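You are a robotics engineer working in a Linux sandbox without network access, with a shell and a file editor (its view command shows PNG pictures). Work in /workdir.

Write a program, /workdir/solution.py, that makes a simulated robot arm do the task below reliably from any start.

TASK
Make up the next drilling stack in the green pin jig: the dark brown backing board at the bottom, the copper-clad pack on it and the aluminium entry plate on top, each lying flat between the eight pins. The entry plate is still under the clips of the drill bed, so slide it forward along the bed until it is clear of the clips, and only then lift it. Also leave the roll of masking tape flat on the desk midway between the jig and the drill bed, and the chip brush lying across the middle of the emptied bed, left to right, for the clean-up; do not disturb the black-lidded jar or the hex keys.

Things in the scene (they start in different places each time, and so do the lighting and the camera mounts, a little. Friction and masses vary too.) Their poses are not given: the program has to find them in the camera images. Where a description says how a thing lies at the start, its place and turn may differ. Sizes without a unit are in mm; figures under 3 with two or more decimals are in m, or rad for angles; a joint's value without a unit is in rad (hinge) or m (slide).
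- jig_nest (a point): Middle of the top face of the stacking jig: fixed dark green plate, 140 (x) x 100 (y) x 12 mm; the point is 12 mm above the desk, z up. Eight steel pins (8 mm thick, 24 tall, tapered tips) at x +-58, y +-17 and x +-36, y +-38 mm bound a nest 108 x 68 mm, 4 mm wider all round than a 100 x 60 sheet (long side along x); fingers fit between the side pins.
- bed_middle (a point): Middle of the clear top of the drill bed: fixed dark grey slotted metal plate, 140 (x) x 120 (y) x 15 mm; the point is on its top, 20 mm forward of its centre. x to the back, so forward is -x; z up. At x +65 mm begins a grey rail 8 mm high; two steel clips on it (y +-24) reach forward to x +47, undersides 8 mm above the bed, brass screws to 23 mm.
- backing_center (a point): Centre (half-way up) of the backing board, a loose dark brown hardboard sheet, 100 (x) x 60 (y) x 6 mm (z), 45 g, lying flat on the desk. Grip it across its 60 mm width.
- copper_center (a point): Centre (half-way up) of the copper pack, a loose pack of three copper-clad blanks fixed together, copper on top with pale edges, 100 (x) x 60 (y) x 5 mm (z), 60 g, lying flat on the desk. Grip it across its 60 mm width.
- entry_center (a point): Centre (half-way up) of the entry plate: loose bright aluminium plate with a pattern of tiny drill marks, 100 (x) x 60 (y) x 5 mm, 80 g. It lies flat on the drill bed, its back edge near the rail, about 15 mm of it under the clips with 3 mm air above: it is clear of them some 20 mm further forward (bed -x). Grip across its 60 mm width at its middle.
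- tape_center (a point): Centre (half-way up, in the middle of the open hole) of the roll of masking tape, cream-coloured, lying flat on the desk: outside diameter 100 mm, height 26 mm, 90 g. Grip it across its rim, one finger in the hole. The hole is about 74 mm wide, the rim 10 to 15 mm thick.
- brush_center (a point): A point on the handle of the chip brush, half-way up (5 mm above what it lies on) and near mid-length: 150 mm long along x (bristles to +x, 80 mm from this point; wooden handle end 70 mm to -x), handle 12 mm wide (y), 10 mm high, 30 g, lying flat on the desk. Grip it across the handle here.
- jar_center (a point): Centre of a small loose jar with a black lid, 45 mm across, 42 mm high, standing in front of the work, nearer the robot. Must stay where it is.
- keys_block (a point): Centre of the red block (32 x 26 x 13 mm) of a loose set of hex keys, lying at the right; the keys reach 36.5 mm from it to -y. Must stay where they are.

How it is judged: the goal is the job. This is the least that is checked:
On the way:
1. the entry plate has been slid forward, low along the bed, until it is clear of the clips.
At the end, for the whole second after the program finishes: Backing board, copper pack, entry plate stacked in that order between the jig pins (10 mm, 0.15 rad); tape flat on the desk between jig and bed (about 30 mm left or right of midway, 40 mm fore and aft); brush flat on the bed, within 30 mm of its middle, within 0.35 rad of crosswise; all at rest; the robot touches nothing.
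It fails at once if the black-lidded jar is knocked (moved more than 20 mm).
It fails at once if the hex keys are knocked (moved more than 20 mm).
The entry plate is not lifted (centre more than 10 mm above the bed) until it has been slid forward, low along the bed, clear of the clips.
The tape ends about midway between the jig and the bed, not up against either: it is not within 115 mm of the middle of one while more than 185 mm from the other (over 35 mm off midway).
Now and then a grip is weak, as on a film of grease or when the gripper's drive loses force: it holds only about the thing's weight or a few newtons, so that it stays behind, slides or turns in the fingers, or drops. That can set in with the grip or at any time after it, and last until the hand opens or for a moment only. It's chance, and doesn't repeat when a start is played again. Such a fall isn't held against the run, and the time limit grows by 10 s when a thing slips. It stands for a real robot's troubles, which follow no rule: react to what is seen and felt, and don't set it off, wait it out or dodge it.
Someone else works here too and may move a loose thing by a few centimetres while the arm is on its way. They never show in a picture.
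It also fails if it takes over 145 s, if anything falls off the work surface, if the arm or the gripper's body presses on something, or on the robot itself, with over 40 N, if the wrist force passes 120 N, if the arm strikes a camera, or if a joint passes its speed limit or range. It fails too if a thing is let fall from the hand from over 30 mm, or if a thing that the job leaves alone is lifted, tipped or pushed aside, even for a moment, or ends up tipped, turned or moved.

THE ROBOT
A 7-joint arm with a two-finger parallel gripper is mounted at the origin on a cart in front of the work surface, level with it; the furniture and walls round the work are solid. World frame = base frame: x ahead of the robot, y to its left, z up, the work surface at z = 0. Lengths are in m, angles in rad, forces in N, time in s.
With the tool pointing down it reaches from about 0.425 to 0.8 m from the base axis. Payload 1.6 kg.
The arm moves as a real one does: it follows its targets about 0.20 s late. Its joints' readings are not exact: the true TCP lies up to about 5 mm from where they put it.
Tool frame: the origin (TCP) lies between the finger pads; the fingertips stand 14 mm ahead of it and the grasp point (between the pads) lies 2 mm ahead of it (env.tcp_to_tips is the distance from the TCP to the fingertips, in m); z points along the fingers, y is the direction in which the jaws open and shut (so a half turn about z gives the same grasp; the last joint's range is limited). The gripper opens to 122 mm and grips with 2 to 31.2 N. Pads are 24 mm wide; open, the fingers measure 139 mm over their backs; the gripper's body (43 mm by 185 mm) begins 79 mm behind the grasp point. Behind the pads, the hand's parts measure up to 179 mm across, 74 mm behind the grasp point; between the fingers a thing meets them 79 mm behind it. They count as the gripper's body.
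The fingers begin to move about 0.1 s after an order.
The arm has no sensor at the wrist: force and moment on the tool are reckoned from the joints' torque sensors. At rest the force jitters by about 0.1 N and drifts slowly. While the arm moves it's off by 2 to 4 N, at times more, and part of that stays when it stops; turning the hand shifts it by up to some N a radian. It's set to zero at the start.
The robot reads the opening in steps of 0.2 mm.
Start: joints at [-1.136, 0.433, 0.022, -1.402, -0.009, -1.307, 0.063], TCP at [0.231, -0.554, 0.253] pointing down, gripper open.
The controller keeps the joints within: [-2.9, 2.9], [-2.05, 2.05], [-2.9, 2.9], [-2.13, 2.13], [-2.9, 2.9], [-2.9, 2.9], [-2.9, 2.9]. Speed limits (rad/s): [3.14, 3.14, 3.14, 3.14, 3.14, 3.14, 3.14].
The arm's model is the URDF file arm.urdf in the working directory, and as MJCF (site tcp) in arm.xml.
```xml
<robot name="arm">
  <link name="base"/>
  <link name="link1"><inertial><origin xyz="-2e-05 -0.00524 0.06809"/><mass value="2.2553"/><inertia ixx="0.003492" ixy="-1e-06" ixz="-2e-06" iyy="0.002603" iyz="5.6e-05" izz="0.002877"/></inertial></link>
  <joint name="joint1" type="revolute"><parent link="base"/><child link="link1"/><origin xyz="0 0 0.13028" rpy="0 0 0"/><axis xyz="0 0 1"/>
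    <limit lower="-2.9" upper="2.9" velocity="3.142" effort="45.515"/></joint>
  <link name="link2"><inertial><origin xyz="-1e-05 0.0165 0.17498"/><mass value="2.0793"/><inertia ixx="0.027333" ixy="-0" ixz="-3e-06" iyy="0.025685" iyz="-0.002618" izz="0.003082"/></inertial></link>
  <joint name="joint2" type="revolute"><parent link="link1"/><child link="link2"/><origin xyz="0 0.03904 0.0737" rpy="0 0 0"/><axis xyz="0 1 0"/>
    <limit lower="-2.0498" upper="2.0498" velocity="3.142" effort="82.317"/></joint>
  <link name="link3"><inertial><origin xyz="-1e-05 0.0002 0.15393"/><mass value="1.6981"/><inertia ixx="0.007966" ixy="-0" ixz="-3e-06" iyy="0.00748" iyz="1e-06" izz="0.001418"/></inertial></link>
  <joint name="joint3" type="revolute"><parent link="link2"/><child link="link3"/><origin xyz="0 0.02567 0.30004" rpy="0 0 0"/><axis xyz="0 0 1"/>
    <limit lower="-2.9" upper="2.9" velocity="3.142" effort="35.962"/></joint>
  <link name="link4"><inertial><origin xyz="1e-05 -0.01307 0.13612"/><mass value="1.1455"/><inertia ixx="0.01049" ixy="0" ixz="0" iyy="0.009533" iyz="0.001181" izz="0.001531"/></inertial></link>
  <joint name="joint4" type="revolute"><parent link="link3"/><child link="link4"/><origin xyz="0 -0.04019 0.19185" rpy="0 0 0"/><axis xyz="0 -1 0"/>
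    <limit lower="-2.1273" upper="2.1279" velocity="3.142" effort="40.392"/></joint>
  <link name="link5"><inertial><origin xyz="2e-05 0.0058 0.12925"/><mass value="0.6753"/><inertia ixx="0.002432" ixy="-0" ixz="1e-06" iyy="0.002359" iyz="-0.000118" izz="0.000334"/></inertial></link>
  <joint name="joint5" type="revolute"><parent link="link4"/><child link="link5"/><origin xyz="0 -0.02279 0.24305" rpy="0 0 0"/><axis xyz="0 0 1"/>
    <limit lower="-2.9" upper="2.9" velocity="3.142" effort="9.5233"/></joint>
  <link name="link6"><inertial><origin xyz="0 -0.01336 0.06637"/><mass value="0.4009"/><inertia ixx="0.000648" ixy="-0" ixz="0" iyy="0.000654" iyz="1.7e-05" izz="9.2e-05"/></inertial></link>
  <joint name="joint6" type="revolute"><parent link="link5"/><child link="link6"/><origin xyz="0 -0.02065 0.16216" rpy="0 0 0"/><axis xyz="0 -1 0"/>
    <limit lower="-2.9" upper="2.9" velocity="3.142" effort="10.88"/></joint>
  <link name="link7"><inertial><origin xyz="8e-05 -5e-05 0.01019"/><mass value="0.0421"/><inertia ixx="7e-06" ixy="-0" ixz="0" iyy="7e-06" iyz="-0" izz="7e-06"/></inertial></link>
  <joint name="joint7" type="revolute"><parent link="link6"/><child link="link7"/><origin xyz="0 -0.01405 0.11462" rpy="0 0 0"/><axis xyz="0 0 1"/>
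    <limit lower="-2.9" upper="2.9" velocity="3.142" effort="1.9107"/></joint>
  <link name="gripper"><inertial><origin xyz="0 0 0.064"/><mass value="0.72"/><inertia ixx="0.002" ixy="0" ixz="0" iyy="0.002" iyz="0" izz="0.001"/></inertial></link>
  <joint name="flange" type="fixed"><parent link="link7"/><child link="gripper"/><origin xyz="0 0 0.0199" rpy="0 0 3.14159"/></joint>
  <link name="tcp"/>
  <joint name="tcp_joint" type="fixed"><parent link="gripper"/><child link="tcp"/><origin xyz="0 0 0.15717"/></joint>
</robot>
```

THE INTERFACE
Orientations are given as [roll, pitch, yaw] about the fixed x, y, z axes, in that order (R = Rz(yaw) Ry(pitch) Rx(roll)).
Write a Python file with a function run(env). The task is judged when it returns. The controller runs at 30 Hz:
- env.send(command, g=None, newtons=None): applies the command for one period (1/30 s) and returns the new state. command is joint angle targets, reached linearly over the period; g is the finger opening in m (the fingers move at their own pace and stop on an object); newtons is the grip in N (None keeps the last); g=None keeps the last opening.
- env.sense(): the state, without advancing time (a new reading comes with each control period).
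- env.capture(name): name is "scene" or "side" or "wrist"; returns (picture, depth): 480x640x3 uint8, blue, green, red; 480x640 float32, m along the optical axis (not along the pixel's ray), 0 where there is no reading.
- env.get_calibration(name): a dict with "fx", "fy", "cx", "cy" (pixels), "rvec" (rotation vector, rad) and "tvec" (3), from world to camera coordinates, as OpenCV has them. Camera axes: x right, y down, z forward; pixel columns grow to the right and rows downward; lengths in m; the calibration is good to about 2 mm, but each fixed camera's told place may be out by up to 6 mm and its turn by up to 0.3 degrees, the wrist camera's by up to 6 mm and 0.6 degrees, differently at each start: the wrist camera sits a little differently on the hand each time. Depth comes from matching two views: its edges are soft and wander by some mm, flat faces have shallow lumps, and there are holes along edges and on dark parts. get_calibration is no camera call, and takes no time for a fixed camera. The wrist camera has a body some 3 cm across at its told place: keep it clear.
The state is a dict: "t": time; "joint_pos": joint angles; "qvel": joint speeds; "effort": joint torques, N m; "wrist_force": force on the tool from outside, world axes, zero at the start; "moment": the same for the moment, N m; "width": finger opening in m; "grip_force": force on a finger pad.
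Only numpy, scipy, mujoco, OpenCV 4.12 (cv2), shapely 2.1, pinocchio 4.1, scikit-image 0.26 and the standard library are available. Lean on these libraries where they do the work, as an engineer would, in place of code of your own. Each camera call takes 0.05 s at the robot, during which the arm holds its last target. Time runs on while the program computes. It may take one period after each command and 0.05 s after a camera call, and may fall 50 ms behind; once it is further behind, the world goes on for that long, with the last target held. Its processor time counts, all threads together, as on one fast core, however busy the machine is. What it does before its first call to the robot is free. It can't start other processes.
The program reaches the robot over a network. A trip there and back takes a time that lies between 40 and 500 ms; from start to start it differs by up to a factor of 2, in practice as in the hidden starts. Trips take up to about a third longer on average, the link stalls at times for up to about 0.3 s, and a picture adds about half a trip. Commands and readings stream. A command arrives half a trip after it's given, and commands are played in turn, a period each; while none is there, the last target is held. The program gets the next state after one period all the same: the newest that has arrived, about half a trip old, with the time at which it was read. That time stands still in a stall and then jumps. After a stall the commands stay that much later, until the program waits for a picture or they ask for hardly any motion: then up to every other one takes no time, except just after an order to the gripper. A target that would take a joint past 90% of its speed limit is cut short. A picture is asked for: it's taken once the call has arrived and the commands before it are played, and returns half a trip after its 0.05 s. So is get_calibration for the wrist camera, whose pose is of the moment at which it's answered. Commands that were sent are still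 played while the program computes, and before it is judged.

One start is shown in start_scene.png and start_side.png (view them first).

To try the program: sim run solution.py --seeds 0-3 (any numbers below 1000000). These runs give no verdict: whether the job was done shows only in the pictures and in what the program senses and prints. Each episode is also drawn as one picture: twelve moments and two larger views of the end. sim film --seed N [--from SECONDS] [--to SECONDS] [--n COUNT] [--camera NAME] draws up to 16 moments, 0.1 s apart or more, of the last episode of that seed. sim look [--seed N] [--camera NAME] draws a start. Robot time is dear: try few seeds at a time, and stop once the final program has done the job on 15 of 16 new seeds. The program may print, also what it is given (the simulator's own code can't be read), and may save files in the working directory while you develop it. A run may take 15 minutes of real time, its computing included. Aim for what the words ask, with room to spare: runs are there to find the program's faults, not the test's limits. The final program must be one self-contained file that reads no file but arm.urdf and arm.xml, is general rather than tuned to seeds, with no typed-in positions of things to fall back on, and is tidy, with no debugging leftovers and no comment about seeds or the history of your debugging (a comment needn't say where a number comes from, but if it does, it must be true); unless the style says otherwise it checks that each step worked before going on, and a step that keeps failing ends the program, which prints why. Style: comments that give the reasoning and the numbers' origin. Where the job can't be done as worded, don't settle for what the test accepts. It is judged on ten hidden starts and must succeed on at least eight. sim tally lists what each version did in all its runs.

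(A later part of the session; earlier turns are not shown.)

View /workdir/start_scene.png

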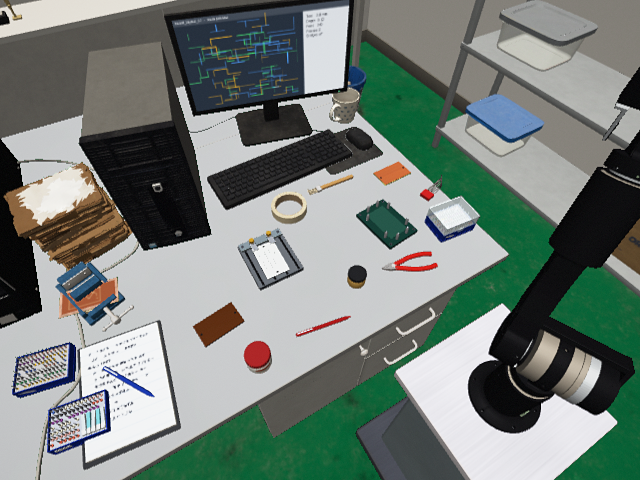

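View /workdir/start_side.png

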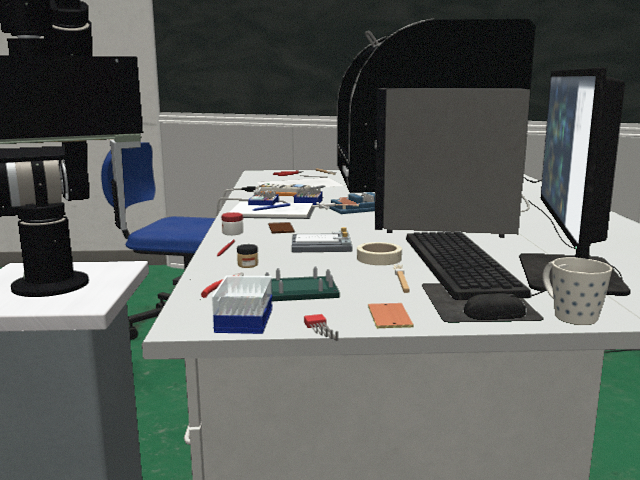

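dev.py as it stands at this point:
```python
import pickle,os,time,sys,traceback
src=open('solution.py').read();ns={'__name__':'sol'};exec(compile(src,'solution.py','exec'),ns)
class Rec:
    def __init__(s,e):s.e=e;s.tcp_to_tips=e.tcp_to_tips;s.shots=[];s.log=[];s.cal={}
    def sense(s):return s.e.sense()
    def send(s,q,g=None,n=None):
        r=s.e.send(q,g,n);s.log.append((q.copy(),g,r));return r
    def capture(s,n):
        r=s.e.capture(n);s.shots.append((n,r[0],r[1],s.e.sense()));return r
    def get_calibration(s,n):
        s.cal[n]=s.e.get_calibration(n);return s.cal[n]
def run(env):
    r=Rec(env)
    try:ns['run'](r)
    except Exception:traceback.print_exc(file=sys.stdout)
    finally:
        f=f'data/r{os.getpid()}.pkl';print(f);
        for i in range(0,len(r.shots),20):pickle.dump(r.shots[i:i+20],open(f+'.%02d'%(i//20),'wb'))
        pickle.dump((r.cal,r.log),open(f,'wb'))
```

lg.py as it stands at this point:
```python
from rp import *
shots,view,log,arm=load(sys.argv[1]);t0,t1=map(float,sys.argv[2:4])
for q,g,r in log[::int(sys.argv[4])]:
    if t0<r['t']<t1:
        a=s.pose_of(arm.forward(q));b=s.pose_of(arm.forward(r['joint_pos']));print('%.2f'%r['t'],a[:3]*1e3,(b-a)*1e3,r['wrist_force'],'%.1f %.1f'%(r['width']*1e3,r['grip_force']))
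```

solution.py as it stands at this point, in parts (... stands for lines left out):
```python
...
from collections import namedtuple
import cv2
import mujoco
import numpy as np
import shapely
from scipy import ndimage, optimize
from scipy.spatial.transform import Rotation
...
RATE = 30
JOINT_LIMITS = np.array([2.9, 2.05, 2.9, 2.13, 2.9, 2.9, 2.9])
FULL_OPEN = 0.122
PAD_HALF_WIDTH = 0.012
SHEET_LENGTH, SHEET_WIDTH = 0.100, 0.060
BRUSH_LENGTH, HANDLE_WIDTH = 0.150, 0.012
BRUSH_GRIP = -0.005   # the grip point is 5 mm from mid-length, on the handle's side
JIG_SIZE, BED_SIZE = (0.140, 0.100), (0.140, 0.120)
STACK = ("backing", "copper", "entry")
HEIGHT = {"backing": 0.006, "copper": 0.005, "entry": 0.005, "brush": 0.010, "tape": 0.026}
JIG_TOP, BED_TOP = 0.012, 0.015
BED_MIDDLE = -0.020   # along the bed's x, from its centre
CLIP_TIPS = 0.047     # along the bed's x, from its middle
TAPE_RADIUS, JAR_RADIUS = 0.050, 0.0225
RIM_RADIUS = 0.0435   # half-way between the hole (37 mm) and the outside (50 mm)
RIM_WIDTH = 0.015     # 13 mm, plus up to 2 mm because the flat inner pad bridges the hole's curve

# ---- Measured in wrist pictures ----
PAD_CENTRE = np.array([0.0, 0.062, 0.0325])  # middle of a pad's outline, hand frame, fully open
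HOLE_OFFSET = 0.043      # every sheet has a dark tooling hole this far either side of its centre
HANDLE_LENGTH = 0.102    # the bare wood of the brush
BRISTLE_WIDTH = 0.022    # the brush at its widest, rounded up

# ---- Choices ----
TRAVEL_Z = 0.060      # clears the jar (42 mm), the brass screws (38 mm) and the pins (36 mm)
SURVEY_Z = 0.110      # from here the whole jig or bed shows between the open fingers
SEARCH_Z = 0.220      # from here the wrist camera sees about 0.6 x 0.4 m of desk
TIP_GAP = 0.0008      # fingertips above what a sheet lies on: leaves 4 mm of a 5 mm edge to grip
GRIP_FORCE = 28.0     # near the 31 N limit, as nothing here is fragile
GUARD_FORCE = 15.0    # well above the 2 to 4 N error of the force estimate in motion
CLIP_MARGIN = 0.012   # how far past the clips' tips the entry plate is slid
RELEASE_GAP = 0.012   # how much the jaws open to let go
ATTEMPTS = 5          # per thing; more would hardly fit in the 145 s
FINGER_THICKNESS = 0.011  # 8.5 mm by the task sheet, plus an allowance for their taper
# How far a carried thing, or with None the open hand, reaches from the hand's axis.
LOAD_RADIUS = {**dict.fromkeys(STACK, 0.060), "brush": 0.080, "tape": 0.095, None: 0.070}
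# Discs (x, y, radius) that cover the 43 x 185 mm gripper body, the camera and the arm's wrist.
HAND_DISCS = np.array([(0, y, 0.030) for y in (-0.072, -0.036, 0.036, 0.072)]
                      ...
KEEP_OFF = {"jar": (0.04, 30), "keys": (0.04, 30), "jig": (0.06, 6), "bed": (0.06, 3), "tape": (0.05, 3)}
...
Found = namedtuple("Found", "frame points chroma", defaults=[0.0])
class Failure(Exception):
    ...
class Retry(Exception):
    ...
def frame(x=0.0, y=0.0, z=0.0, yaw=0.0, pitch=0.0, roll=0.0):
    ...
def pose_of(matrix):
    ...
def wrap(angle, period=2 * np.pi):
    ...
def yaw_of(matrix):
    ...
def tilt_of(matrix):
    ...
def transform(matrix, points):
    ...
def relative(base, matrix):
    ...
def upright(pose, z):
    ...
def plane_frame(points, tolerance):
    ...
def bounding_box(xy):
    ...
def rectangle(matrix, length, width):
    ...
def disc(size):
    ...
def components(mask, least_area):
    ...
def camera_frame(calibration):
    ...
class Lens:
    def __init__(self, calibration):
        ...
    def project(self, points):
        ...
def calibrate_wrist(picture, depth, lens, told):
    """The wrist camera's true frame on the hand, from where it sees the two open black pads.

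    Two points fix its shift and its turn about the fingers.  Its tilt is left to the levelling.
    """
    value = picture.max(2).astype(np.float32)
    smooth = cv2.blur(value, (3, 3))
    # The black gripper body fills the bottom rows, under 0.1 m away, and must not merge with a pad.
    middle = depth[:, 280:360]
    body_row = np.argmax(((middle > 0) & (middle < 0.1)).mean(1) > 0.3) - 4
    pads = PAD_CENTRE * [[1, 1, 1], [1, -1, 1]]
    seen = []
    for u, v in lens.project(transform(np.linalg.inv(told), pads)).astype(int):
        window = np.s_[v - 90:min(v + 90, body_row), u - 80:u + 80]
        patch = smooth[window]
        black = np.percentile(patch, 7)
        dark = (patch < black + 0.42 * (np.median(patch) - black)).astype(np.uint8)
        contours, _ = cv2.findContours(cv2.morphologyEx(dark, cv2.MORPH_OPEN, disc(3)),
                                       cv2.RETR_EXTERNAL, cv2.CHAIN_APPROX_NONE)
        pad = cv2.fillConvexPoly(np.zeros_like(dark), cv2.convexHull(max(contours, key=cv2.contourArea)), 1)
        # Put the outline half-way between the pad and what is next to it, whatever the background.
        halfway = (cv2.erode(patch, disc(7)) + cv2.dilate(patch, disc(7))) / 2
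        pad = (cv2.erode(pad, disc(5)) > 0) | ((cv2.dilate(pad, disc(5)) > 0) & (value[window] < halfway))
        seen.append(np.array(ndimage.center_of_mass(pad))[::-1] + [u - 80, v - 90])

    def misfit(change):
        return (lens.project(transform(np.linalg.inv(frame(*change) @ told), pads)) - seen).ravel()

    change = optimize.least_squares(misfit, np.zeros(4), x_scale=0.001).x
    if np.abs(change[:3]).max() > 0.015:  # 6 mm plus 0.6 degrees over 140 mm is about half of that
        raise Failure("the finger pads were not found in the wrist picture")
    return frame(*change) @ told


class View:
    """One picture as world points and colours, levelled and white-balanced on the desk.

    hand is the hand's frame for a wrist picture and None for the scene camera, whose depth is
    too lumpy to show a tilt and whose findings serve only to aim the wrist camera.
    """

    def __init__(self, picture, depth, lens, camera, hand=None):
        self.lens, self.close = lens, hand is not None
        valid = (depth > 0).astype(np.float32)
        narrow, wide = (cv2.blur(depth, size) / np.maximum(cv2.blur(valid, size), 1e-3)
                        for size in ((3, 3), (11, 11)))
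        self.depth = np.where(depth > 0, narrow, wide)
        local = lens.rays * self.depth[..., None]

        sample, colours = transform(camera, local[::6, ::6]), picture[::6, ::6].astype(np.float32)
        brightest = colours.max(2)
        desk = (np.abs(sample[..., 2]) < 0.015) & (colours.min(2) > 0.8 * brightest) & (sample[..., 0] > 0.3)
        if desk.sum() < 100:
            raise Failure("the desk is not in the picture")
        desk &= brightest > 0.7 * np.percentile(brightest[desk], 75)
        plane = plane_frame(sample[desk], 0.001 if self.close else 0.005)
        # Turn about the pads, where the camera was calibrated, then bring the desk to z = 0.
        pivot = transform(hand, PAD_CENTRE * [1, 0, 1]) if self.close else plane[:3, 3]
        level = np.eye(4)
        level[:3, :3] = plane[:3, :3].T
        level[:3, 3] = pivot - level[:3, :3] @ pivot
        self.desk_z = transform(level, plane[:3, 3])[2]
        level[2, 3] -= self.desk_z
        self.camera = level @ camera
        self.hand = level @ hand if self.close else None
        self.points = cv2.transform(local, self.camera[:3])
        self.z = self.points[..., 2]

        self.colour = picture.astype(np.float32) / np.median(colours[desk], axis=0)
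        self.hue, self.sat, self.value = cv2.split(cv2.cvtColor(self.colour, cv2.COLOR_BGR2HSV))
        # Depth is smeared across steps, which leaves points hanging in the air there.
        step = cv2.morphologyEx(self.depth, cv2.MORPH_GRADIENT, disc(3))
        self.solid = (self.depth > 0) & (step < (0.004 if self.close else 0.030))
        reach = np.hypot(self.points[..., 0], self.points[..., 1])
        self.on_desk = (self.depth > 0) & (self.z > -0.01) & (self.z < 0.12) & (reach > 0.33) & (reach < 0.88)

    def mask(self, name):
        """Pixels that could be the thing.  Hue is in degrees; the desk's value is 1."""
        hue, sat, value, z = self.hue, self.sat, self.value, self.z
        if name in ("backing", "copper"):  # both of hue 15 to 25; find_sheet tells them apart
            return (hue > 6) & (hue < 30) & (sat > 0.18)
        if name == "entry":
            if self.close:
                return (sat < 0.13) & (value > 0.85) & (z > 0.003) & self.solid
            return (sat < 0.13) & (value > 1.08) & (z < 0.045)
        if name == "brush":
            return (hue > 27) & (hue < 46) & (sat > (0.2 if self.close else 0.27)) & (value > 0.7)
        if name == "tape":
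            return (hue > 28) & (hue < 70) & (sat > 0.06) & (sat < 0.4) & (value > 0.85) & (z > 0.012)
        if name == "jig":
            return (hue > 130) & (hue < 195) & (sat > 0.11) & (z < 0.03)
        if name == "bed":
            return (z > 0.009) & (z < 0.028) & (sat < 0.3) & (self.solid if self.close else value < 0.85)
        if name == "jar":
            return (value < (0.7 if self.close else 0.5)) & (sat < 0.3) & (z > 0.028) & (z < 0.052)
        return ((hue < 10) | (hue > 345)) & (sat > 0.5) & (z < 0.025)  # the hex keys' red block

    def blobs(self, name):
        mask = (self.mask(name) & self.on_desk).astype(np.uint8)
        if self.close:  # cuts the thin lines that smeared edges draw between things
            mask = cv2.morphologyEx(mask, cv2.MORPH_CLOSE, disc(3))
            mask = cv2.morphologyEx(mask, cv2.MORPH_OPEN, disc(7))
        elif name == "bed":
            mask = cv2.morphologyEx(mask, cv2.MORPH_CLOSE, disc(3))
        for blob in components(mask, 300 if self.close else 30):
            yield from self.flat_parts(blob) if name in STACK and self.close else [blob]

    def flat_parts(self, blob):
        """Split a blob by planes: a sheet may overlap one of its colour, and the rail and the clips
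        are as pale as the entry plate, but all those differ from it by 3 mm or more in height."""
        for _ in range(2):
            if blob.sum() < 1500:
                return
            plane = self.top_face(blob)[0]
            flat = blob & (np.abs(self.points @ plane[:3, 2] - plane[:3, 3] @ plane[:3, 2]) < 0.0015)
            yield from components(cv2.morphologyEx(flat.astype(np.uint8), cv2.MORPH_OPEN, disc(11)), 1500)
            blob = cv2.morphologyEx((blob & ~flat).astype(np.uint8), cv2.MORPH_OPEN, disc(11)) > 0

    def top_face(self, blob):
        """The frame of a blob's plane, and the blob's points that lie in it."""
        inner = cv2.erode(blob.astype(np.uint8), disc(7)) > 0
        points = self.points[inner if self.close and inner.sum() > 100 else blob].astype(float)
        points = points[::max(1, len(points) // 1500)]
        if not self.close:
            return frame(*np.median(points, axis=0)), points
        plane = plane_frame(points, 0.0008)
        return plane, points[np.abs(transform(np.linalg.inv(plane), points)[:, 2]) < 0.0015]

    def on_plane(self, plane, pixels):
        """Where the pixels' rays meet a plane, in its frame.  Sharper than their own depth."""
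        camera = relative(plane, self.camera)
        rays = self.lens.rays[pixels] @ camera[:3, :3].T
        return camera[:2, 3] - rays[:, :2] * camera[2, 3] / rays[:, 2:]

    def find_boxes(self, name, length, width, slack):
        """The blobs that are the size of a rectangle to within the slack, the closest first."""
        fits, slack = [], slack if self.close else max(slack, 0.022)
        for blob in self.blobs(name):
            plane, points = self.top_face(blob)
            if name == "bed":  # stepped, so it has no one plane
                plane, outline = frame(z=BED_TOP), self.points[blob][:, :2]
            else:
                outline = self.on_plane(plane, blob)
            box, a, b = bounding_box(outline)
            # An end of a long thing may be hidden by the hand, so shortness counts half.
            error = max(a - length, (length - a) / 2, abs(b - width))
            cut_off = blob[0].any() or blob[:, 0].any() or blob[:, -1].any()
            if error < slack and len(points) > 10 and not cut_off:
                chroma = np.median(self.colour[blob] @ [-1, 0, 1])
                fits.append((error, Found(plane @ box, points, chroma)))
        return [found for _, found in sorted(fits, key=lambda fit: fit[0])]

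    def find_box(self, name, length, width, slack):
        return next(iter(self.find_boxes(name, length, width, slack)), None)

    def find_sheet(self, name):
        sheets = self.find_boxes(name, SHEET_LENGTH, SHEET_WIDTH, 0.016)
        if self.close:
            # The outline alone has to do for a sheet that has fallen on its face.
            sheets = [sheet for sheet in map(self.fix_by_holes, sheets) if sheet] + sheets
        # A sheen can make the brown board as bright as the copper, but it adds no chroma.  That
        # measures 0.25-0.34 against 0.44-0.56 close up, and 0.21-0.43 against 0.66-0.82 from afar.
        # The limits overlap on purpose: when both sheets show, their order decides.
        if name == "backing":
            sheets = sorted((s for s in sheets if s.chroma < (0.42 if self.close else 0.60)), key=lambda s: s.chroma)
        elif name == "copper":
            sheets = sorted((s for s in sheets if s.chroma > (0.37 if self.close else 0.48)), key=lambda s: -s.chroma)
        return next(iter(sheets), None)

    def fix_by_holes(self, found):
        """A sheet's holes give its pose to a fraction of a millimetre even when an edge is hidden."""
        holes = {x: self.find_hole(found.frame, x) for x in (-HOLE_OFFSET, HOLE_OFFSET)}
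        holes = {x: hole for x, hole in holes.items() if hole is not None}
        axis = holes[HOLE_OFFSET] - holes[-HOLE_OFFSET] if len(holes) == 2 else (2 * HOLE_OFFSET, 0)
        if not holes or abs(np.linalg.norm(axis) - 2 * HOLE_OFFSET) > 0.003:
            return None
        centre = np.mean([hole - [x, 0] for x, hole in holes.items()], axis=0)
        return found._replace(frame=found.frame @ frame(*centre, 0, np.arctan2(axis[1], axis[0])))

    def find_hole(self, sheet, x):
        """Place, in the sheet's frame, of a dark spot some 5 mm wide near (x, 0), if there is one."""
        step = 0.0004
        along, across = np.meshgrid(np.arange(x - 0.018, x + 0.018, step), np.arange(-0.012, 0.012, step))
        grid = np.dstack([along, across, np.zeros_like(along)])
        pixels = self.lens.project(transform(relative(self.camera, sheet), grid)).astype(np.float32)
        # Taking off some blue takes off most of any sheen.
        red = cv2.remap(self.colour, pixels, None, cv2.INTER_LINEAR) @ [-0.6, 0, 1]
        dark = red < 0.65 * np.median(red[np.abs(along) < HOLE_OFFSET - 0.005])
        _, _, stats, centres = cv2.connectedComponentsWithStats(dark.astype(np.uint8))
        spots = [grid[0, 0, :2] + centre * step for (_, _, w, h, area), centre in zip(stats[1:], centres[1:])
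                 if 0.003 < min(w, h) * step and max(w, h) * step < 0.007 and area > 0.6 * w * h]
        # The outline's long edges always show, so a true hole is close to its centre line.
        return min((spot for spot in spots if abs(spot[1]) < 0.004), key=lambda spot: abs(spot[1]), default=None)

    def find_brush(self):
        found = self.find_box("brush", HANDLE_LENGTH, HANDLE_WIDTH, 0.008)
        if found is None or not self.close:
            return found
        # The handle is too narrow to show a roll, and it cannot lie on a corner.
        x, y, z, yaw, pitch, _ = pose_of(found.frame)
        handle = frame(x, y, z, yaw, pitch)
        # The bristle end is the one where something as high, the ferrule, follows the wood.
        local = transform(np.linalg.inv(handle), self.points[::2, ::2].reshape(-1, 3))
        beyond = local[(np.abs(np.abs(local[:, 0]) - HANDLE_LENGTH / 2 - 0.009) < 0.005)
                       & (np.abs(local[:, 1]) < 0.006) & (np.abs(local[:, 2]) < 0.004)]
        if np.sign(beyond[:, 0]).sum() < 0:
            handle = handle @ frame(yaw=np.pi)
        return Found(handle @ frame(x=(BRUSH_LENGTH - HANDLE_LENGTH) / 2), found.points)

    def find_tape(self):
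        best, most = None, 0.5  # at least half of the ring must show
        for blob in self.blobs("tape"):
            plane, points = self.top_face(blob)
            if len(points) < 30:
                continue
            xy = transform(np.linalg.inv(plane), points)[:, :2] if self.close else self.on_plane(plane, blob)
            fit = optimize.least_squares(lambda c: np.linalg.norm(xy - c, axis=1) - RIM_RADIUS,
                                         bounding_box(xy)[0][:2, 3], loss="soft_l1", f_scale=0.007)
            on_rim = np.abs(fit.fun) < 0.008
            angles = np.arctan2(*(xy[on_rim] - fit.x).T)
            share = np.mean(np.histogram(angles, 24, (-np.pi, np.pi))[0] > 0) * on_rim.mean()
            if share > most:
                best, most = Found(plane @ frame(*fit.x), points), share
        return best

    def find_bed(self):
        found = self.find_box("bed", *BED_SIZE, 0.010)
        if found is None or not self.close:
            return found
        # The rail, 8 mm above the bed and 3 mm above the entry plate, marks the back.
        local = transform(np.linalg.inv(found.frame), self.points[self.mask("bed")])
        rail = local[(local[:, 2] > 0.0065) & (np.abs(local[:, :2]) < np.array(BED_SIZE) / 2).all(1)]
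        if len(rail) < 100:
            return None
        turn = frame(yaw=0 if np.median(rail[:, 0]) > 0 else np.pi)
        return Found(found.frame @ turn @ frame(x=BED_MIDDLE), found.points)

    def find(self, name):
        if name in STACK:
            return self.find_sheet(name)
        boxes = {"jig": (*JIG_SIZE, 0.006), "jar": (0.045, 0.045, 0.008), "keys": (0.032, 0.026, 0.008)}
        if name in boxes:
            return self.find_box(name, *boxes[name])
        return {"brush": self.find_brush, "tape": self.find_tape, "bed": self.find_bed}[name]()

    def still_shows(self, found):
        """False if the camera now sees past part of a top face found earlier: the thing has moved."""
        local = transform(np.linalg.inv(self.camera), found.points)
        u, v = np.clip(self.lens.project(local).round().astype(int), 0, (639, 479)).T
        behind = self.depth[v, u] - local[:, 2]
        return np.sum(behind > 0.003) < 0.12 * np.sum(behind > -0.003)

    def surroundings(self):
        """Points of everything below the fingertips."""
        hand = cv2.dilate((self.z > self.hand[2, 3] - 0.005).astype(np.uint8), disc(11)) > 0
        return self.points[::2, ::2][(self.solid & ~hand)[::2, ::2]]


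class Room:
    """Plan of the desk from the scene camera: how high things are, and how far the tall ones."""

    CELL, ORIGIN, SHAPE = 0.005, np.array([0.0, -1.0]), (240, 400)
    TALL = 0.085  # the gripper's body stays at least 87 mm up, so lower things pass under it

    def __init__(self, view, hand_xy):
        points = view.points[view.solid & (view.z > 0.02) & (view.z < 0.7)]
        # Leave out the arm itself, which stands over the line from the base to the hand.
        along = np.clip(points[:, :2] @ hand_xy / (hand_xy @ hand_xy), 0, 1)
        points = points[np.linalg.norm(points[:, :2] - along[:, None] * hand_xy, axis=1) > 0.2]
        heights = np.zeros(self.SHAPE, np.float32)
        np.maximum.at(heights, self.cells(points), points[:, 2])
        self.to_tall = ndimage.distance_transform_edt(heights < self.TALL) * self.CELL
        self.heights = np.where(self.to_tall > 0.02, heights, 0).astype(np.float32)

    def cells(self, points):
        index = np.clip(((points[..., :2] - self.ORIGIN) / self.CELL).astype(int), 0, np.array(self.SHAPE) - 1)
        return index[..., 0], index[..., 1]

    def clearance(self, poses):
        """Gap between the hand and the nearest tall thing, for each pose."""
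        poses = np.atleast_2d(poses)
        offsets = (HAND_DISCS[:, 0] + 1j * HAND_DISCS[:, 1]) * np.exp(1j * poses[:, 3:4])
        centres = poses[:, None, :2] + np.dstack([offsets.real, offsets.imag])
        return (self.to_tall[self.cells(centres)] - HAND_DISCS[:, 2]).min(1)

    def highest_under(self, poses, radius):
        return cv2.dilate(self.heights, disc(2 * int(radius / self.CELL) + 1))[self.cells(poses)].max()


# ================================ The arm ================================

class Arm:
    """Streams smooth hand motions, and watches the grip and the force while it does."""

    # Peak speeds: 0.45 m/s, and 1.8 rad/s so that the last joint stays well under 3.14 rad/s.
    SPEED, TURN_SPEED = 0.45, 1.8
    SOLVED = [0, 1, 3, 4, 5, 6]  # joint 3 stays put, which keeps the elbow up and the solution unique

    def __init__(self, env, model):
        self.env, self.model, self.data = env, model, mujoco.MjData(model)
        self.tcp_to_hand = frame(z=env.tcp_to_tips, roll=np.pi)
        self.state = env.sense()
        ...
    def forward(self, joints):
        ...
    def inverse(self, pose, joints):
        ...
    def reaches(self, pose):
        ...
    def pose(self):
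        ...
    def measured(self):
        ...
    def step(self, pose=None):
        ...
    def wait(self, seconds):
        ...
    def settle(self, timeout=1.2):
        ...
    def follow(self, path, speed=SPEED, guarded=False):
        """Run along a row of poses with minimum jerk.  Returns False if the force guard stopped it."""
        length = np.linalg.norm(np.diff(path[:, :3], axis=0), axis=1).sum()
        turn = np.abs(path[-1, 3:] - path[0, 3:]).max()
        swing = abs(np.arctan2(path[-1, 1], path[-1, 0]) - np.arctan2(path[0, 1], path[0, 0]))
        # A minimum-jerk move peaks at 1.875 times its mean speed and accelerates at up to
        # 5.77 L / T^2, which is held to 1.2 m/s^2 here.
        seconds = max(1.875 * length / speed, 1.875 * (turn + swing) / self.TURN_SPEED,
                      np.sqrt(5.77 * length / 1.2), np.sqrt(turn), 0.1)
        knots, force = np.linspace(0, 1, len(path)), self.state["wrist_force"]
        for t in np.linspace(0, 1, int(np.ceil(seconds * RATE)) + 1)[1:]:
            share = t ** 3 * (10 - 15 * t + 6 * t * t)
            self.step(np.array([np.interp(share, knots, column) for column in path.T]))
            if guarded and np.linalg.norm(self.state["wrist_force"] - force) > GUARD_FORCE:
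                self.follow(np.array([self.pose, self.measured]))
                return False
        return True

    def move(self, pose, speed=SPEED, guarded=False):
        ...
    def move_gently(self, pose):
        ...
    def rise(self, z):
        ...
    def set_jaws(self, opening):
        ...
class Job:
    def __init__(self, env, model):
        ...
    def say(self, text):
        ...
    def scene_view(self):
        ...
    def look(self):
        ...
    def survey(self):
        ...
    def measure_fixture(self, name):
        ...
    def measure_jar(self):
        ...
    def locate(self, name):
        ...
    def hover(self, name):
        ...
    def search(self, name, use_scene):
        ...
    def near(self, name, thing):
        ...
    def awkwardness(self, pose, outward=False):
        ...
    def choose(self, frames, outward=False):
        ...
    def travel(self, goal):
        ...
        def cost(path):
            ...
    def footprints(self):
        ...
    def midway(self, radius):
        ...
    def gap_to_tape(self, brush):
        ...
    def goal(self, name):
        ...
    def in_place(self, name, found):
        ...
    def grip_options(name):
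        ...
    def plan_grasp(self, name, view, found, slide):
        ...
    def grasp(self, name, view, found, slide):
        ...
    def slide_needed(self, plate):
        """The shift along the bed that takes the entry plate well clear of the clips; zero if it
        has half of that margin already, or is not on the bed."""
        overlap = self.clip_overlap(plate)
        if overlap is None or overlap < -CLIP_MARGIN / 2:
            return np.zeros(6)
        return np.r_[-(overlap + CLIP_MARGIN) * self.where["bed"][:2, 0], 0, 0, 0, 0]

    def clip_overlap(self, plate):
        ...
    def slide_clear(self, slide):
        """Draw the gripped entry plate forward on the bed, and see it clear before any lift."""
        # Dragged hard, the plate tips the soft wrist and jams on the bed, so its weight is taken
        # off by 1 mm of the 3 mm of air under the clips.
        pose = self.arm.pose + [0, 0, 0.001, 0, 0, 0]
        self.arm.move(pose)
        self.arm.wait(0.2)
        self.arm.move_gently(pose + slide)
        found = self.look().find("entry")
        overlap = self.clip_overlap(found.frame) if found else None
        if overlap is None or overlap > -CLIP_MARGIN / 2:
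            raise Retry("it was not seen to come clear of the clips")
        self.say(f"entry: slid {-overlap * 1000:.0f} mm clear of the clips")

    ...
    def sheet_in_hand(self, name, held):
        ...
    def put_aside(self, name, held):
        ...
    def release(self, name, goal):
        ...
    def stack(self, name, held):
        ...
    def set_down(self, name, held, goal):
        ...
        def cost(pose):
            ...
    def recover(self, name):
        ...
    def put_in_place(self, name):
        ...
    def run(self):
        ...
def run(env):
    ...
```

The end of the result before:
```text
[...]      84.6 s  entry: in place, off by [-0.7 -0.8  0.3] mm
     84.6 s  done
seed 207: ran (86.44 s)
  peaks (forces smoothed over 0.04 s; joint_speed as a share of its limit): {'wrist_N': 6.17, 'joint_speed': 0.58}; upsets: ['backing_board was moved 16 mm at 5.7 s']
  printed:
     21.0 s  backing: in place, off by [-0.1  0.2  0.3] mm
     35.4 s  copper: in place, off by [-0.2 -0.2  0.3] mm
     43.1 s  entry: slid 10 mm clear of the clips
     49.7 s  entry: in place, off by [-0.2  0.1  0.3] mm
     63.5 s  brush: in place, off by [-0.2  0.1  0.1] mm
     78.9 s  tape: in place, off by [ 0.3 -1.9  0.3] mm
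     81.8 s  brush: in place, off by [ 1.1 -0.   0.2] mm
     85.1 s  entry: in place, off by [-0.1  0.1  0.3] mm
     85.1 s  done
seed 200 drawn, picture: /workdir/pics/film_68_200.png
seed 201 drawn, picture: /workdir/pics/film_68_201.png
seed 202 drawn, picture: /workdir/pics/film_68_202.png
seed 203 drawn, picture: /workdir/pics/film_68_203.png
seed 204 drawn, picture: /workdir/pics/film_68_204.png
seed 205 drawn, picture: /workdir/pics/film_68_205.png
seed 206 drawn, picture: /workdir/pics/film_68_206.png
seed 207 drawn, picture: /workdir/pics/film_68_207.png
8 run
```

```bash
cd /workdir; sed -i 's/HANDLE_LENGTH = 0.102 /HANDLE_LENGTH = 0.107 /' solution.py; sim run dev.py --seeds 202-203 | grep -v "in place"; python lg.py data/r2227.pkl 62 64.1 2
```

```text
seed 202: ran (93.11 s, 0.15 s of it while the program computed)
  peaks (forces smoothed over 0.04 s; joint_speed as a share of its limit): {'wrist_N': 9.84, 'joint_speed': 0.58}
  printed:
     42.9 s  entry: it was not seen to come clear of the clips; looking again
     51.4 s  entry: slid 7 mm clear of the clips
     91.7 s  done
    data/r2769.pkl
seed 203: ran (88.74 s, 0.17 s of it while the program computed)
  peaks (forces smoothed over 0.04 s; joint_speed as a share of its limit): {'wrist_N': 6.76, 'joint_speed': 0.58}; upsets: ['backing_board was moved 23 mm at 8.9 s']
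  printed:
     45.0 s  entry: slid 6 mm clear of the clips
     87.3 s  done
    data/r2771.pkl
seed 202 drawn, picture: /workdir/pics/film_70_202.png
seed 203 drawn, picture: /workdir/pics/film_70_203.png
2 run
62.06 [528.6 -36.4  19.9] [ 0.  -0.1 -1.  -0.2 -0.  -0.1] [0.4 1.  1.5] 59.2 28.0
62.12 [528.6 -36.4  19.9] [ 0.  -0.1 -1.  -0.2 -0.  -0.1] [0.5 0.8 1.6] 59.2 28.0
62.19 [528.6 -36.4  19.9] [ 0.  -0.1 -1.  -0.2 -0.  -0.1] [0.5 0.9 1.6] 59.2 28.0
62.26 [528.6 -36.4  19.9] [ 0.  -0.1 -1.  -0.2 -0.  -0.1] [0.6 0.8 1.5] 59.2 28.0
62.32 [527.8 -36.4  19.9] [ 0.9 -0.  -1.  -0.2 -0.  -0.1] [0.6 0.9 1.5] 59.2 28.0
62.39 [525.3 -36.6  19.9] [ 3.4  0.2 -1.  -0.1 -0.  -0.1] [0.6 0.8 1.5] 59.2 28.0
62.46 [521.2 -37.   19.9] [ 7.5  0.5 -1.  -0.2 -0.  -0.1] [0.6 0.8 1.6] 59.2 28.0
62.52 [516.1 -37.4  19.9] [12.5  0.9 -1.  -0.2 -1.2 -0.3] [1.3 0.9 4. ] 59.2 28.0
62.59 [511.  -37.8  19.9] [17.4  1.3 -1.1 -0.  -3.1 -0.7] [2.9 1.1 6.3] 59.2 28.0
62.65 [507.  -38.2  19.9] [18.9  1.6 -1.1  0.  -2.2 -0.7] [2.8 0.4 6.1] 59.2 28.0
62.73 [504.5 -38.4  19.9] [17.1  1.8 -1.1  0.1 -1.9 -0.7] [ 3.  -0.3  5. ] 59.2 28.0
62.79 [503.6 -38.4  19.9] [13.6  2.  -1.1  1.1 -1.4 -0.7] [ 2.9 -0.2  4.9] 59.2 28.0
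62.86 [503.6 -38.4  19.9] [ 9.5  2.  -1.1  1.8 -0.8 -0.7] [3.3 0.  4.7] 59.2 28.0
62.92 [503.6 -38.4  19.9] [ 6.2  2.1 -1.2  2.4 -0.5 -0.7] [ 4.3 -0.2  5.5] 59.2 28.0
62.98 [503.6 -38.4  19.9] [ 4.4  2.1 -1.1  2.8 -0.5 -0.7] [3.4 0.7 4.2] 59.2 28.0
63.06 [503.6 -38.4  19.9] [ 3.1  2.1 -1.2  3.  -0.6 -0.7] [3.2 0.4 4.6] 59.2 28.0
63.12 [503.6 -38.4  19.9] [ 2.6  2.1 -1.2  3.2 -0.7 -0.7] [3.9 1.3 4.3] 59.2 28.0
63.19 [503.6 -38.4  19.9] [ 2.3  2.2 -1.2  3.2 -0.8 -0.8] [3.7 1.1 4.3] 59.2 28.0
63.26 [503.6 -38.4  19.9] [ 2.2  2.1 -1.2  3.3 -0.9 -0.8] [3.4 1.  4.1] 59.2 28.0
63.32 [503.6 -38.4  19.9] [ 2.1  2.2 -1.2  3.3 -0.9 -0.8] [3.5 0.9 4.1] 59.2 28.0
63.38 [503.6 -38.4  19.9] [ 2.1  2.1 -1.2  3.3 -0.9 -0.8] [3.4 1.  4.1] 59.2 28.0
63.46 [503.6 -38.4  19.9] [ 2.1  2.2 -1.2  3.3 -0.9 -0.8] [3.4 1.1 4. ] 59.2 28.0
63.52 [503.6 -38.4  19.9] [ 2.1  2.2 -1.2  3.3 -0.9 -0.8] [3.4 1.  4. ] 59.2 28.0
63.59 [503.6 -38.4  19.9] [ 2.1  2.2 -1.2  3.3 -1.  -0.8] [3.3 1.  4.1] 59.2 28.0
63.66 [503.8 -38.2  19.7] [ 1.9  1.9 -1.   3.  -0.9 -0.7] [3.2 1.1 4.2] 59.2 28.0
63.73 [505.4 -36.5  18.8] [ 0.2  0.2 -0.1  0.3 -0.1 -0.1] [3.4 1.  4.1] 59.2 28.0
63.79 [505.6 -36.3  18.7] [-0. -0. -0. -0.  0.  0.] [3.3 0.9 4.1] 59.2 28.0
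63.86 [505.6 -36.3  18.7] [-0. -0. -0. -0. -0.  0.] [3.2 1.  4.2] 59.2 28.0
64.08 [505.6 -36.3  18.8] [ 0.   0.  -0.1 -0.  -0.2 -0.1] [2.6 1.1 4.8] 59.2 28.0
```

```bash
cd /workdir; cat > d4.py <<'E'
import pickle,glob,numpy as np
np.set_printoptions(precision=2,suppress=True,linewidth=200)
for f in sorted(glob.glob('data/r*.pkl')):
    c,l=pickle.load(open(f,'rb'));t=np.array([r['t'] for q,g,r in l]);V=np.array([r['qvel'] for q,g,r in l]);w=np.array([r['width'] for q,g,r in l]);F=np.array([r['grip_force'] for q,g,r in l]);G=np.array([g for q,g,r in l]);Q=np.array([q for q,g,r in l])
    i=np.argmax(abs(V).max(1));print(f,'max',abs(V).max(0),'t %.1f'%t[i],'stalls',np.sort(np.diff(t))[-3:])
    for i in np.flatnonzero((w[1:]<.003)&(w[:-1]>=.003)&(G[1:]==0)):print('    slip %.1f'%t[i],abs(V[i-25:i+8]).max(0),'cmd7 %.2f'%(abs(np.diff(Q[i-30:i+8,6])).max()*30),F[i-24:i:2].round())
E
python d4.py; sim film --seed 203 --from 13 --to 15 --n 2 >/dev/null
```

View /workdir/pics/film_68_203.png

```text
data/r1694.pkl max [0.9  0.61 0.23 1.01 0.23 0.46 1.82] t 7.2 stalls [0.28 0.33 0.38]
    slip 67.3 [0.01 0.18 0.   0.13 0.01 0.25 0.01] cmd7 0.00 [ 0. 28. 28. 28.  7.  1.  1.  1.  1.  1.  1.  1.]
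data/r1695.pkl max [0.9  0.74 0.4  1.08 0.44 0.45 1.49] t 49.9 stalls [0.27 0.29 0.38]
data/r1696.pkl max [0.91 0.51 0.32 0.77 0.24 0.44 1.84] t 14.6 stalls [0.24 0.28 0.37]
data/r1698.pkl max [0.88 0.71 0.26 1.01 0.47 0.42 1.82] t 20.9 stalls [0.24 0.3  0.45]
    slip 55.0 [0.01 0.2  0.01 0.14 0.01 0.3  0.03] cmd7 0.01 [ 0. 28. 28. 28.  7.  1.  1.  1.  1.  1.  1.  1.]
    slip 78.6 [0.02 0.2  0.04 0.14 0.07 0.3  0.96] cmd7 0.01 [26. 26. 26.  8.  6.  6.  6.  6.  6.  6.  6.  6.]
data/r1747.pkl max [0.93 0.68 0.19 0.95 0.61 0.45 1.92] t 21.2 stalls [0.27 0.28 0.31]
data/r1750.pkl max [0.92 0.71 0.17 1.02 0.25 0.48 1.79] t 14.8 stalls [0.26 0.26 0.29]
data/r1895.pkl max [0.95 0.67 0.2  0.96 0.42 0.42 1.87] t 13.1 stalls [0.25 0.26 0.27]
    slip 14.1 [0.52 0.12 0.1  0.21 0.11 0.15 1.32] cmd7 1.18 [28. 28. 28.  7.  0.  0.  0.  0.  0.  0.  0.  0.]
    slip 41.2 [0.67 0.29 0.05 0.5  0.04 0.24 0.57] cmd7 0.30 [28. 28. 28. 28.  0.  0.  0.  0.  0.  0.  0.  0.]
data/r1896.pkl max [0.92 0.58 0.23 0.62 0.62 0.89 1.25] t 6.8 stalls [0.28 0.29 0.33]
    slip 11.9 [0.01 0.2  0.01 0.11 0.03 0.31 0.04] cmd7 0.01 [28. 28. 28.  4.  3.  3.  3.  3.  3.  0.  0.  0.]
    slip 22.2 [0.32 0.19 0.04 0.35 0.05 0.21 1.1 ] cmd7 1.01 [28. 28. 28. 28.  0.  0.  0.  0.  0.  0.  0.  0.]
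    slip 29.6 [0.03 0.12 0.02 0.18 0.14 0.23 0.32] cmd7 0.02 [ 0. 28. 28. 28. 12.  2.  2.  2.  2.  2.  0.  0.]
data/r1897.pkl max [1.   0.36 0.3  0.64 0.53 0.36 1.35] t 16.1 stalls [0.26 0.28 0.28]
    slip 17.3 [0.38 0.16 0.05 0.29 0.04 0.28 0.96] cmd7 0.72 [28. 28. 28.  8.  0.  0.  0.  0.  0.  0.  0.  0.]
data/r2064.pkl max [0.91 0.73 0.22 1.05 0.38 0.44 1.83] t 59.5 stalls [0.23 0.27 0.28]
    slip 29.2 [0.57 0.17 0.04 0.31 0.04 0.12 0.78] cmd7 0.68 [28. 28. 28. 28.  0.  0.  0.  0.  0.  0.  0.  0.]
    slip 66.7 [0.4  0.43 0.12 0.76 0.13 0.34 0.25] cmd7 0.24 [28. 28. 28. 28. 28. 28. 28.  0.  0.  0.  0.  0.]
    slip 80.5 [0.41 0.48 0.19 0.85 0.38 0.41 0.46] cmd7 0.42 [28. 28. 28. 28. 28. 28. 28.  0.  0.  0.  0.  0.]
data/r2066.pkl max [0.91 0.55 0.35 0.9  0.45 0.57 1.85] t 14.5 stalls [0.27 0.28 0.28]
    slip 29.9 [0.31 0.34 0.04 0.61 0.08 0.28 1.79] cmd7 1.80 [10. 10. 10. 10.  0.  0.  0.  0.  0.  0.  0.  0.]
    slip 69.1 [0.45 0.34 0.08 0.64 0.14 0.3  0.67] cmd7 0.74 [28. 28. 28. 28. 28. 28. 28.  0.  0.  0.  0.  0.]
    slip 92.4 [0.5  0.31 0.35 0.56 0.14 0.25 0.42] cmd7 0.62 [27. 27. 27. 27. 27. 27. 27.  0.  0.  0.  0.  0.]
    slip 101.7 [0.02 0.2  0.05 0.14 0.13 0.29 0.65] cmd7 0.01 [28. 28. 28.  9.  4.  3.  3.  3.  3.  3.  3.  3.]
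data/r2067.pkl max [0.9  0.72 0.21 1.03 1.22 0.51 1.81] t 56.3 stalls [0.25 0.27 0.32]
    slip 27.1 [0.46 0.28 0.03 0.51 0.11 0.22 1.8 ] cmd7 1.81 [28. 28. 28. 28.  0.  0.  0.  0.  0.  0.  0.  0.]
    slip 64.0 [0.44 0.54 0.06 0.98 0.06 0.44 0.31] cmd7 0.36 [28. 28. 28. 28. 28. 28. 28.  0.  0.  0.  0.  0.]
    slip 77.4 [0.12 0.48 0.02 0.87 0.02 0.39 0.11] cmd7 0.12 [26. 26. 26. 26. 26. 26. 26.  0.  0.  0.  0.  0.]
    slip 110.1 [0.01 0.22 0.01 0.12 0.06 0.39 0.04] cmd7 0.01 [ 0.  0.  1. 28. 28. 21.  2.  2.  2.  2.  2.  2.]
data/r2068.pkl max [0.91 0.36 0.22 0.66 0.54 0.49 1.88] t 23.4 stalls [0.29 0.4  0.5 ]
    slip 32.4 [0.42 0.15 0.03 0.28 0.07 0.13 1.8 ] cmd7 1.79 [28. 28. 28. 28.  0.  0.  0.  0.  0.  0.  0.  0.]
data/r2226.pkl max [0.91 0.58 0.2  1.04 0.3  0.46 1.8 ] t 32.6 stalls [0.27 0.27 0.29]
    slip 33.3 [0.42 0.15 0.04 0.28 0.06 0.13 1.8 ] cmd7 1.79 [28. 28. 28. 28.  0.  0.  0.  0.  0.  0.  0.  0.]
data/r2227.pkl max [0.9  0.72 0.26 1.03 0.49 0.44 1.8 ] t 28.1 stalls [0.23 0.23 0.27]
    slip 28.8 [0.46 0.29 0.02 0.51 0.08 0.22 1.8 ] cmd7 1.81 [28. 28. 28. 28.  0.  0.  0.  0.  0.  0.  0.  0.]
data/r2551.pkl max [0.9  0.53 0.19 0.73 0.51 0.45 1.82] t 37.5 stalls [0.25 0.27 0.27]
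    slip 13.3 [0.01 0.19 0.   0.15 0.02 0.34 0.03] cmd7 0.01 [28. 28. 28. 28. 28. 28. 28. 28.  5.  3.  0.  0.]
    slip 62.8 [0.   0.21 0.01 0.14 0.03 0.33 0.03] cmd7 0.01 [ 0.  0. 28. 28. 28.  5.  2.  2.  2.  2.  2.  2.]
data/r2769.pkl max [0.93 0.69 0.16 0.95 0.43 0.6  1.81] t 8.3 stalls [0.22 0.28 0.42]
data/r2771.pkl max [0.9  0.67 0.25 0.93 0.5  0.45 1.83] t 23.5 stalls [0.31 0.38 0.4 ]
```

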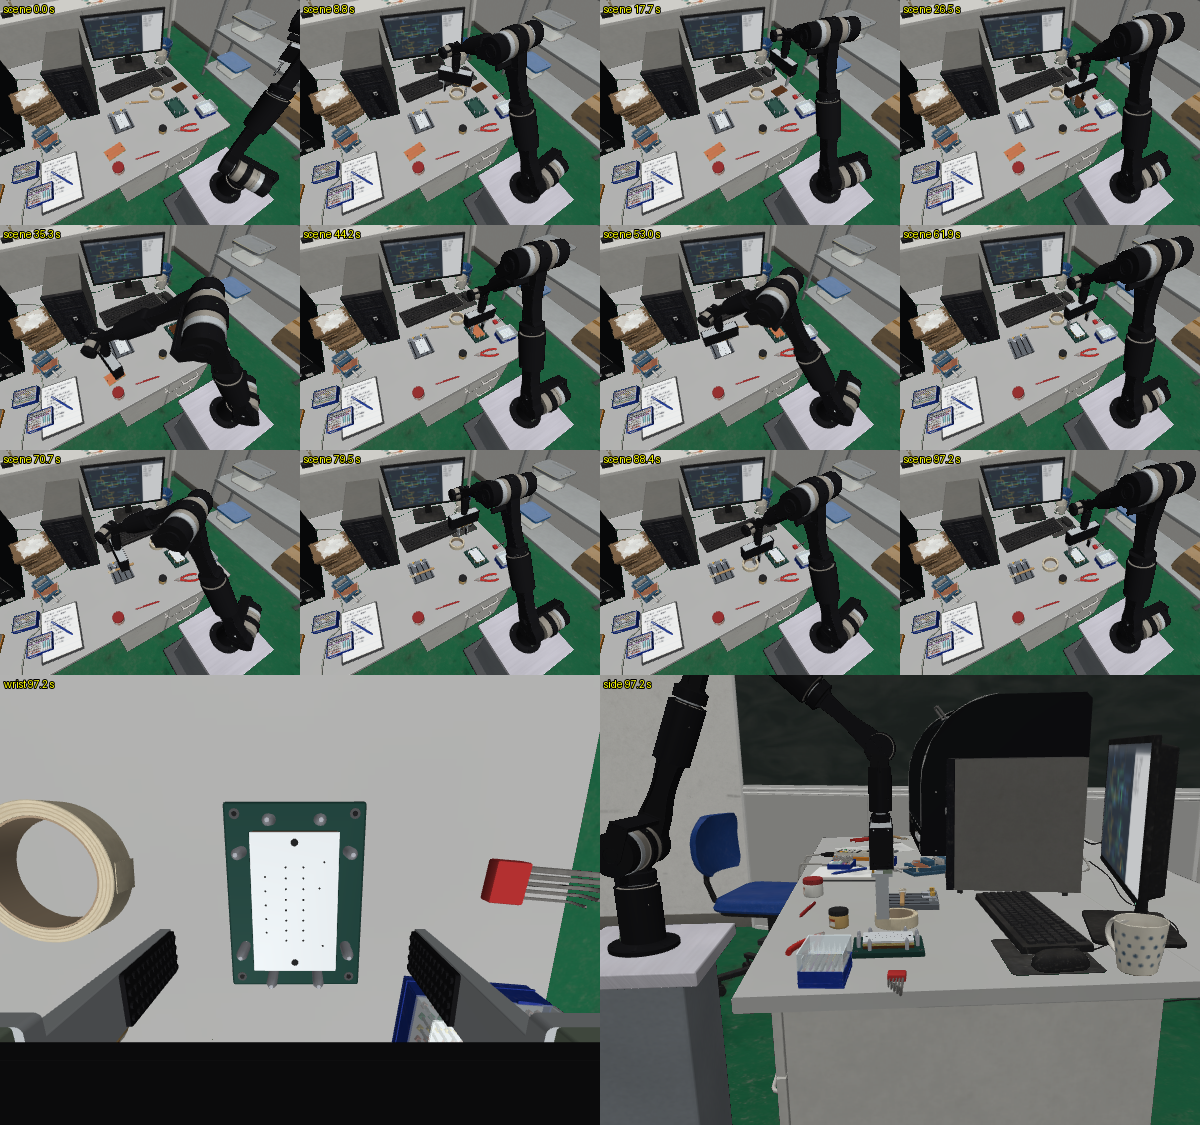

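```bash
cd /workdir; python - <<'E'
s=open('solution.py').read()
def rep(a,b):
    global s
    assert s.count(a)==1,(s.count(a),a)
    s=s.replace(a,b)
rep("GRIP_FORCE = 28.0     # near the 31 N limit, as nothing here is fragile","GRIP_FORCE = 18.0     # 20 times the heaviest weight, yet gentle when a slipping thing is squeezed out")
rep("CLIP_MARGIN = 0.012   # how far past the clips' tips the entry plate is slid\n",
"CLIP_CLEAR = 0.006    # gap to the clips' tips that must be seen before the entry plate is lifted\nCLIP_AIM = 0.016      # gap aimed for: against friction the soft arm stops up to 6 mm short\n")
rep('''        """The shift along the bed that takes the entry plate well clear of the clips; zero if it
        has half of that margin already, or is not on the bed."""''','''        """The shift along the bed that takes the entry plate well clear of the clips; zero if it
        is clear already, or is not on the bed."""''')
rep("overlap < -CLIP_MARGIN / 2","overlap < -CLIP_CLEAR")
rep("overlap > -CLIP_MARGIN / 2","overlap > -CLIP_CLEAR")
rep("(overlap + CLIP_MARGIN)","(overlap + CLIP_AIM)")
rep('''        # Dragged hard, the plate tips the soft wrist and jams on the bed, so its weight is taken
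        # off by 1 mm of the 3 mm of air under the clips.
        pose = self.arm.pose + [0, 0, 0.001, 0, 0, 0]
        self.arm.move(pose)
        self.arm.wait(0.2)
        self.arm.move_gently(pose + slide)
''','''        # Dragged hard, the plate tips the soft wrist and jams on the bed.  So the hand is eased up
        # by 1 mm before and 1 mm during the slide, within the 3 mm of air under the clips.
        ease = np.array([0, 0, 0.001, 0, 0, 0])
        self.arm.move(self.arm.pose + ease)
        self.arm.wait(0.2)
        self.arm.move_gently(self.arm.pose + ease + slide)
''')
rep('''    # Peak speeds: 0.45 m/s, and 1.8 rad/s so that the last joint stays well under 3.14 rad/s.
    SPEED, TURN_SPEED = 0.45, 1.8
''','''    # Peak speeds.  Turns stay well under the joints' 3.14 rad/s, the more so with a load, whose
    # slipping can jolt the light last joint.
    SPEED, TURN_SPEED, LOADED_TURN_SPEED = 0.45, 1.8, 1.4
''')
rep('''        seconds = max(1.875 * length / speed, 1.875 * (turn + swing) / self.TURN_SPEED,''','''        turn_speed = self.LOADED_TURN_SPEED if self.held_width else self.TURN_SPEED
        seconds = max(1.875 * length / speed, 1.875 * (turn + swing) / turn_speed,''')
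open('solution.py','w').write(s)
E
sim run solution.py --seeds 202,300-306 | grep -v -E "(backing|copper): in place|drawn"
```

```text
seed 202: ran (93.43 s)
  peaks (forces smoothed over 0.04 s; joint_speed as a share of its limit): {'wrist_N': 8.4, 'joint_speed': 0.58}
  printed:
     28.3 s  copper: it slipped out of the fingers; looking again
     51.3 s  entry: slid 16 mm clear of the clips
     57.9 s  entry: in place, off by [ 0.2 -0.1  0.4] mm
     70.9 s  brush: in place, off by [-0.4  1.3  0.3] mm
     86.1 s  tape: in place, off by [-1.7 -1.6  0.4] mm
     88.8 s  brush: in place, off by [1.2 0.3 0.3] mm
     92.1 s  entry: in place, off by [0.1 0.1 0.4] mm
     92.1 s  done
seed 300: ran (89.98 s)
  peaks (forces smoothed over 0.04 s; joint_speed as a share of its limit): {'wrist_N': 15.04, 'joint_speed': 0.59}; upsets: ['backing_board was moved 15 mm at 2.5 s']
  printed:
     46.5 s  entry: slid 9 mm clear of the clips
     53.2 s  entry: in place, off by [-0.1  0.3  0.5] mm
     67.3 s  brush: in place, off by [-0.2  1.1  0.5] mm
     82.7 s  tape: in place, off by [-3.5  1.8  0.5] mm
     85.4 s  brush: in place, off by [-2.2  1.6  0.5] mm
     88.7 s  entry: in place, off by [1.2 0.5 0.5] mm
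     88.7 s  done
seed 301: ran (103.92 s, 0.05 s of it while the program computed)
  peaks (forces smoothed over 0.04 s; joint_speed as a share of its limit): {'wrist_N': 4.06, 'joint_speed': 0.58}; upsets: ['backing_board was moved 23 mm at 5.8 s']
  printed:
     13.1 s  backing: it slipped out of the fingers; looking again
     51.9 s  entry: slid 16 mm clear of the clips
     58.6 s  entry: in place, off by [-0.2 -0.   0.2] mm
     61.5 s  searching for the brush
     70.8 s  searching for the brush
     80.0 s  searching for the brush
     88.8 s  searching for the brush
     97.5 s  searching for the brush
    Stopped: the brush cannot be seen clearly
seed 302: ran (89.51 s, 0.12 s of it while the program computed)
  peaks (forces smoothed over 0.04 s; joint_speed as a share of its limit): {'wrist_N': 3.94, 'joint_speed': 0.58}; upsets: ['backing_board was moved 35 mm at 2.6 s']
  printed:
     46.8 s  entry: slid 16 mm clear of the clips
     53.7 s  entry: in place, off by [-0.1  0.2  0.3] mm
     67.3 s  brush: in place, off by [0.6 0.1 0.2] mm
     82.7 s  tape: in place, off by [ 0.3 -1.6  0.3] mm
     85.3 s  brush: in place, off by [0.9 0.2 0.2] mm
     88.2 s  entry: in place, off by [-0.   0.3  0.3] mm
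     88.2 s  done
seed 303: ran (84.99 s)
  peaks (forces smoothed over 0.04 s; joint_speed as a share of its limit): {'wrist_N': 4.71, 'joint_speed': 0.58}
  printed:
     41.9 s  entry: slid 16 mm clear of the clips
     48.2 s  entry: in place, off by [-0.5  0.2  0.1] mm
     62.3 s  brush: in place, off by [-0.   0.2  0. ] mm
     77.8 s  tape: in place, off by [0.4 0.9 0.1] mm
     80.7 s  brush: in place, off by [0.1 0.2 0. ] mm
     83.7 s  entry: in place, off by [-0.5 -0.1  0.1] mm
     83.7 s  done
seed 304: ran (83.59 s)
  peaks (forces smoothed over 0.04 s; joint_speed as a share of its limit): {'wrist_N': 4.92, 'joint_speed': 0.56}
  printed:
     42.2 s  entry: slid 16 mm clear of the clips
     48.7 s  entry: in place, off by [-0.2  0.5 -0. ] mm
     61.9 s  brush: in place, off by [-0.   0.4 -0.1] mm
     77.0 s  tape: in place, off by [-0.6 -2.2 -0.1] mm
     79.6 s  brush: in place, off by [ 0.3 -0.1 -0.1] mm
     82.3 s  entry: in place, off by [-0.1  0.4 -0. ] mm
     82.3 s  done
seed 305: ran (85.86 s)
  peaks (forces smoothed over 0.04 s; joint_speed as a share of its limit): {'wrist_N': 8.38, 'joint_speed': 0.57}; upsets: ['backing_board was moved 32 mm at 2.4 s']
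  printed:
     44.1 s  entry: slid 11 mm clear of the clips
     50.6 s  entry: in place, off by [ 0.2 -0.1  0.4] mm
     62.7 s  brush: in place, off by [ 0.4 -0.   0.4] mm
     78.6 s  tape: in place, off by [-0.4  0.3  0.4] mm
     81.2 s  brush: in place, off by [0.6 0.  0.3] mm
     84.5 s  entry: in place, off by [ 1.1 -1.2  0.4] mm
     84.5 s  done
seed 306: ran (92.17 s)
  peaks (forces smoothed over 0.04 s; joint_speed as a share of its limit): {'wrist_N': 5.07, 'joint_speed': 0.58}; upsets: ['backing_board was moved 31 mm at 2.8 s']
  printed:
     48.4 s  entry: slid 16 mm clear of the clips
     55.6 s  entry: in place, off by [-0.1  0.1  0.2] mm
     69.2 s  brush: in place, off by [-0.3  1.   0.1] mm
     85.1 s  tape: in place, off by [-1.3 -2.4  0.2] mm
     88.1 s  brush: in place, off by [0.3 0.8 0.2] mm
     90.8 s  entry: in place, off by [ 0.4 -0.3  0.2] mm
     90.8 s  done
8 run
```

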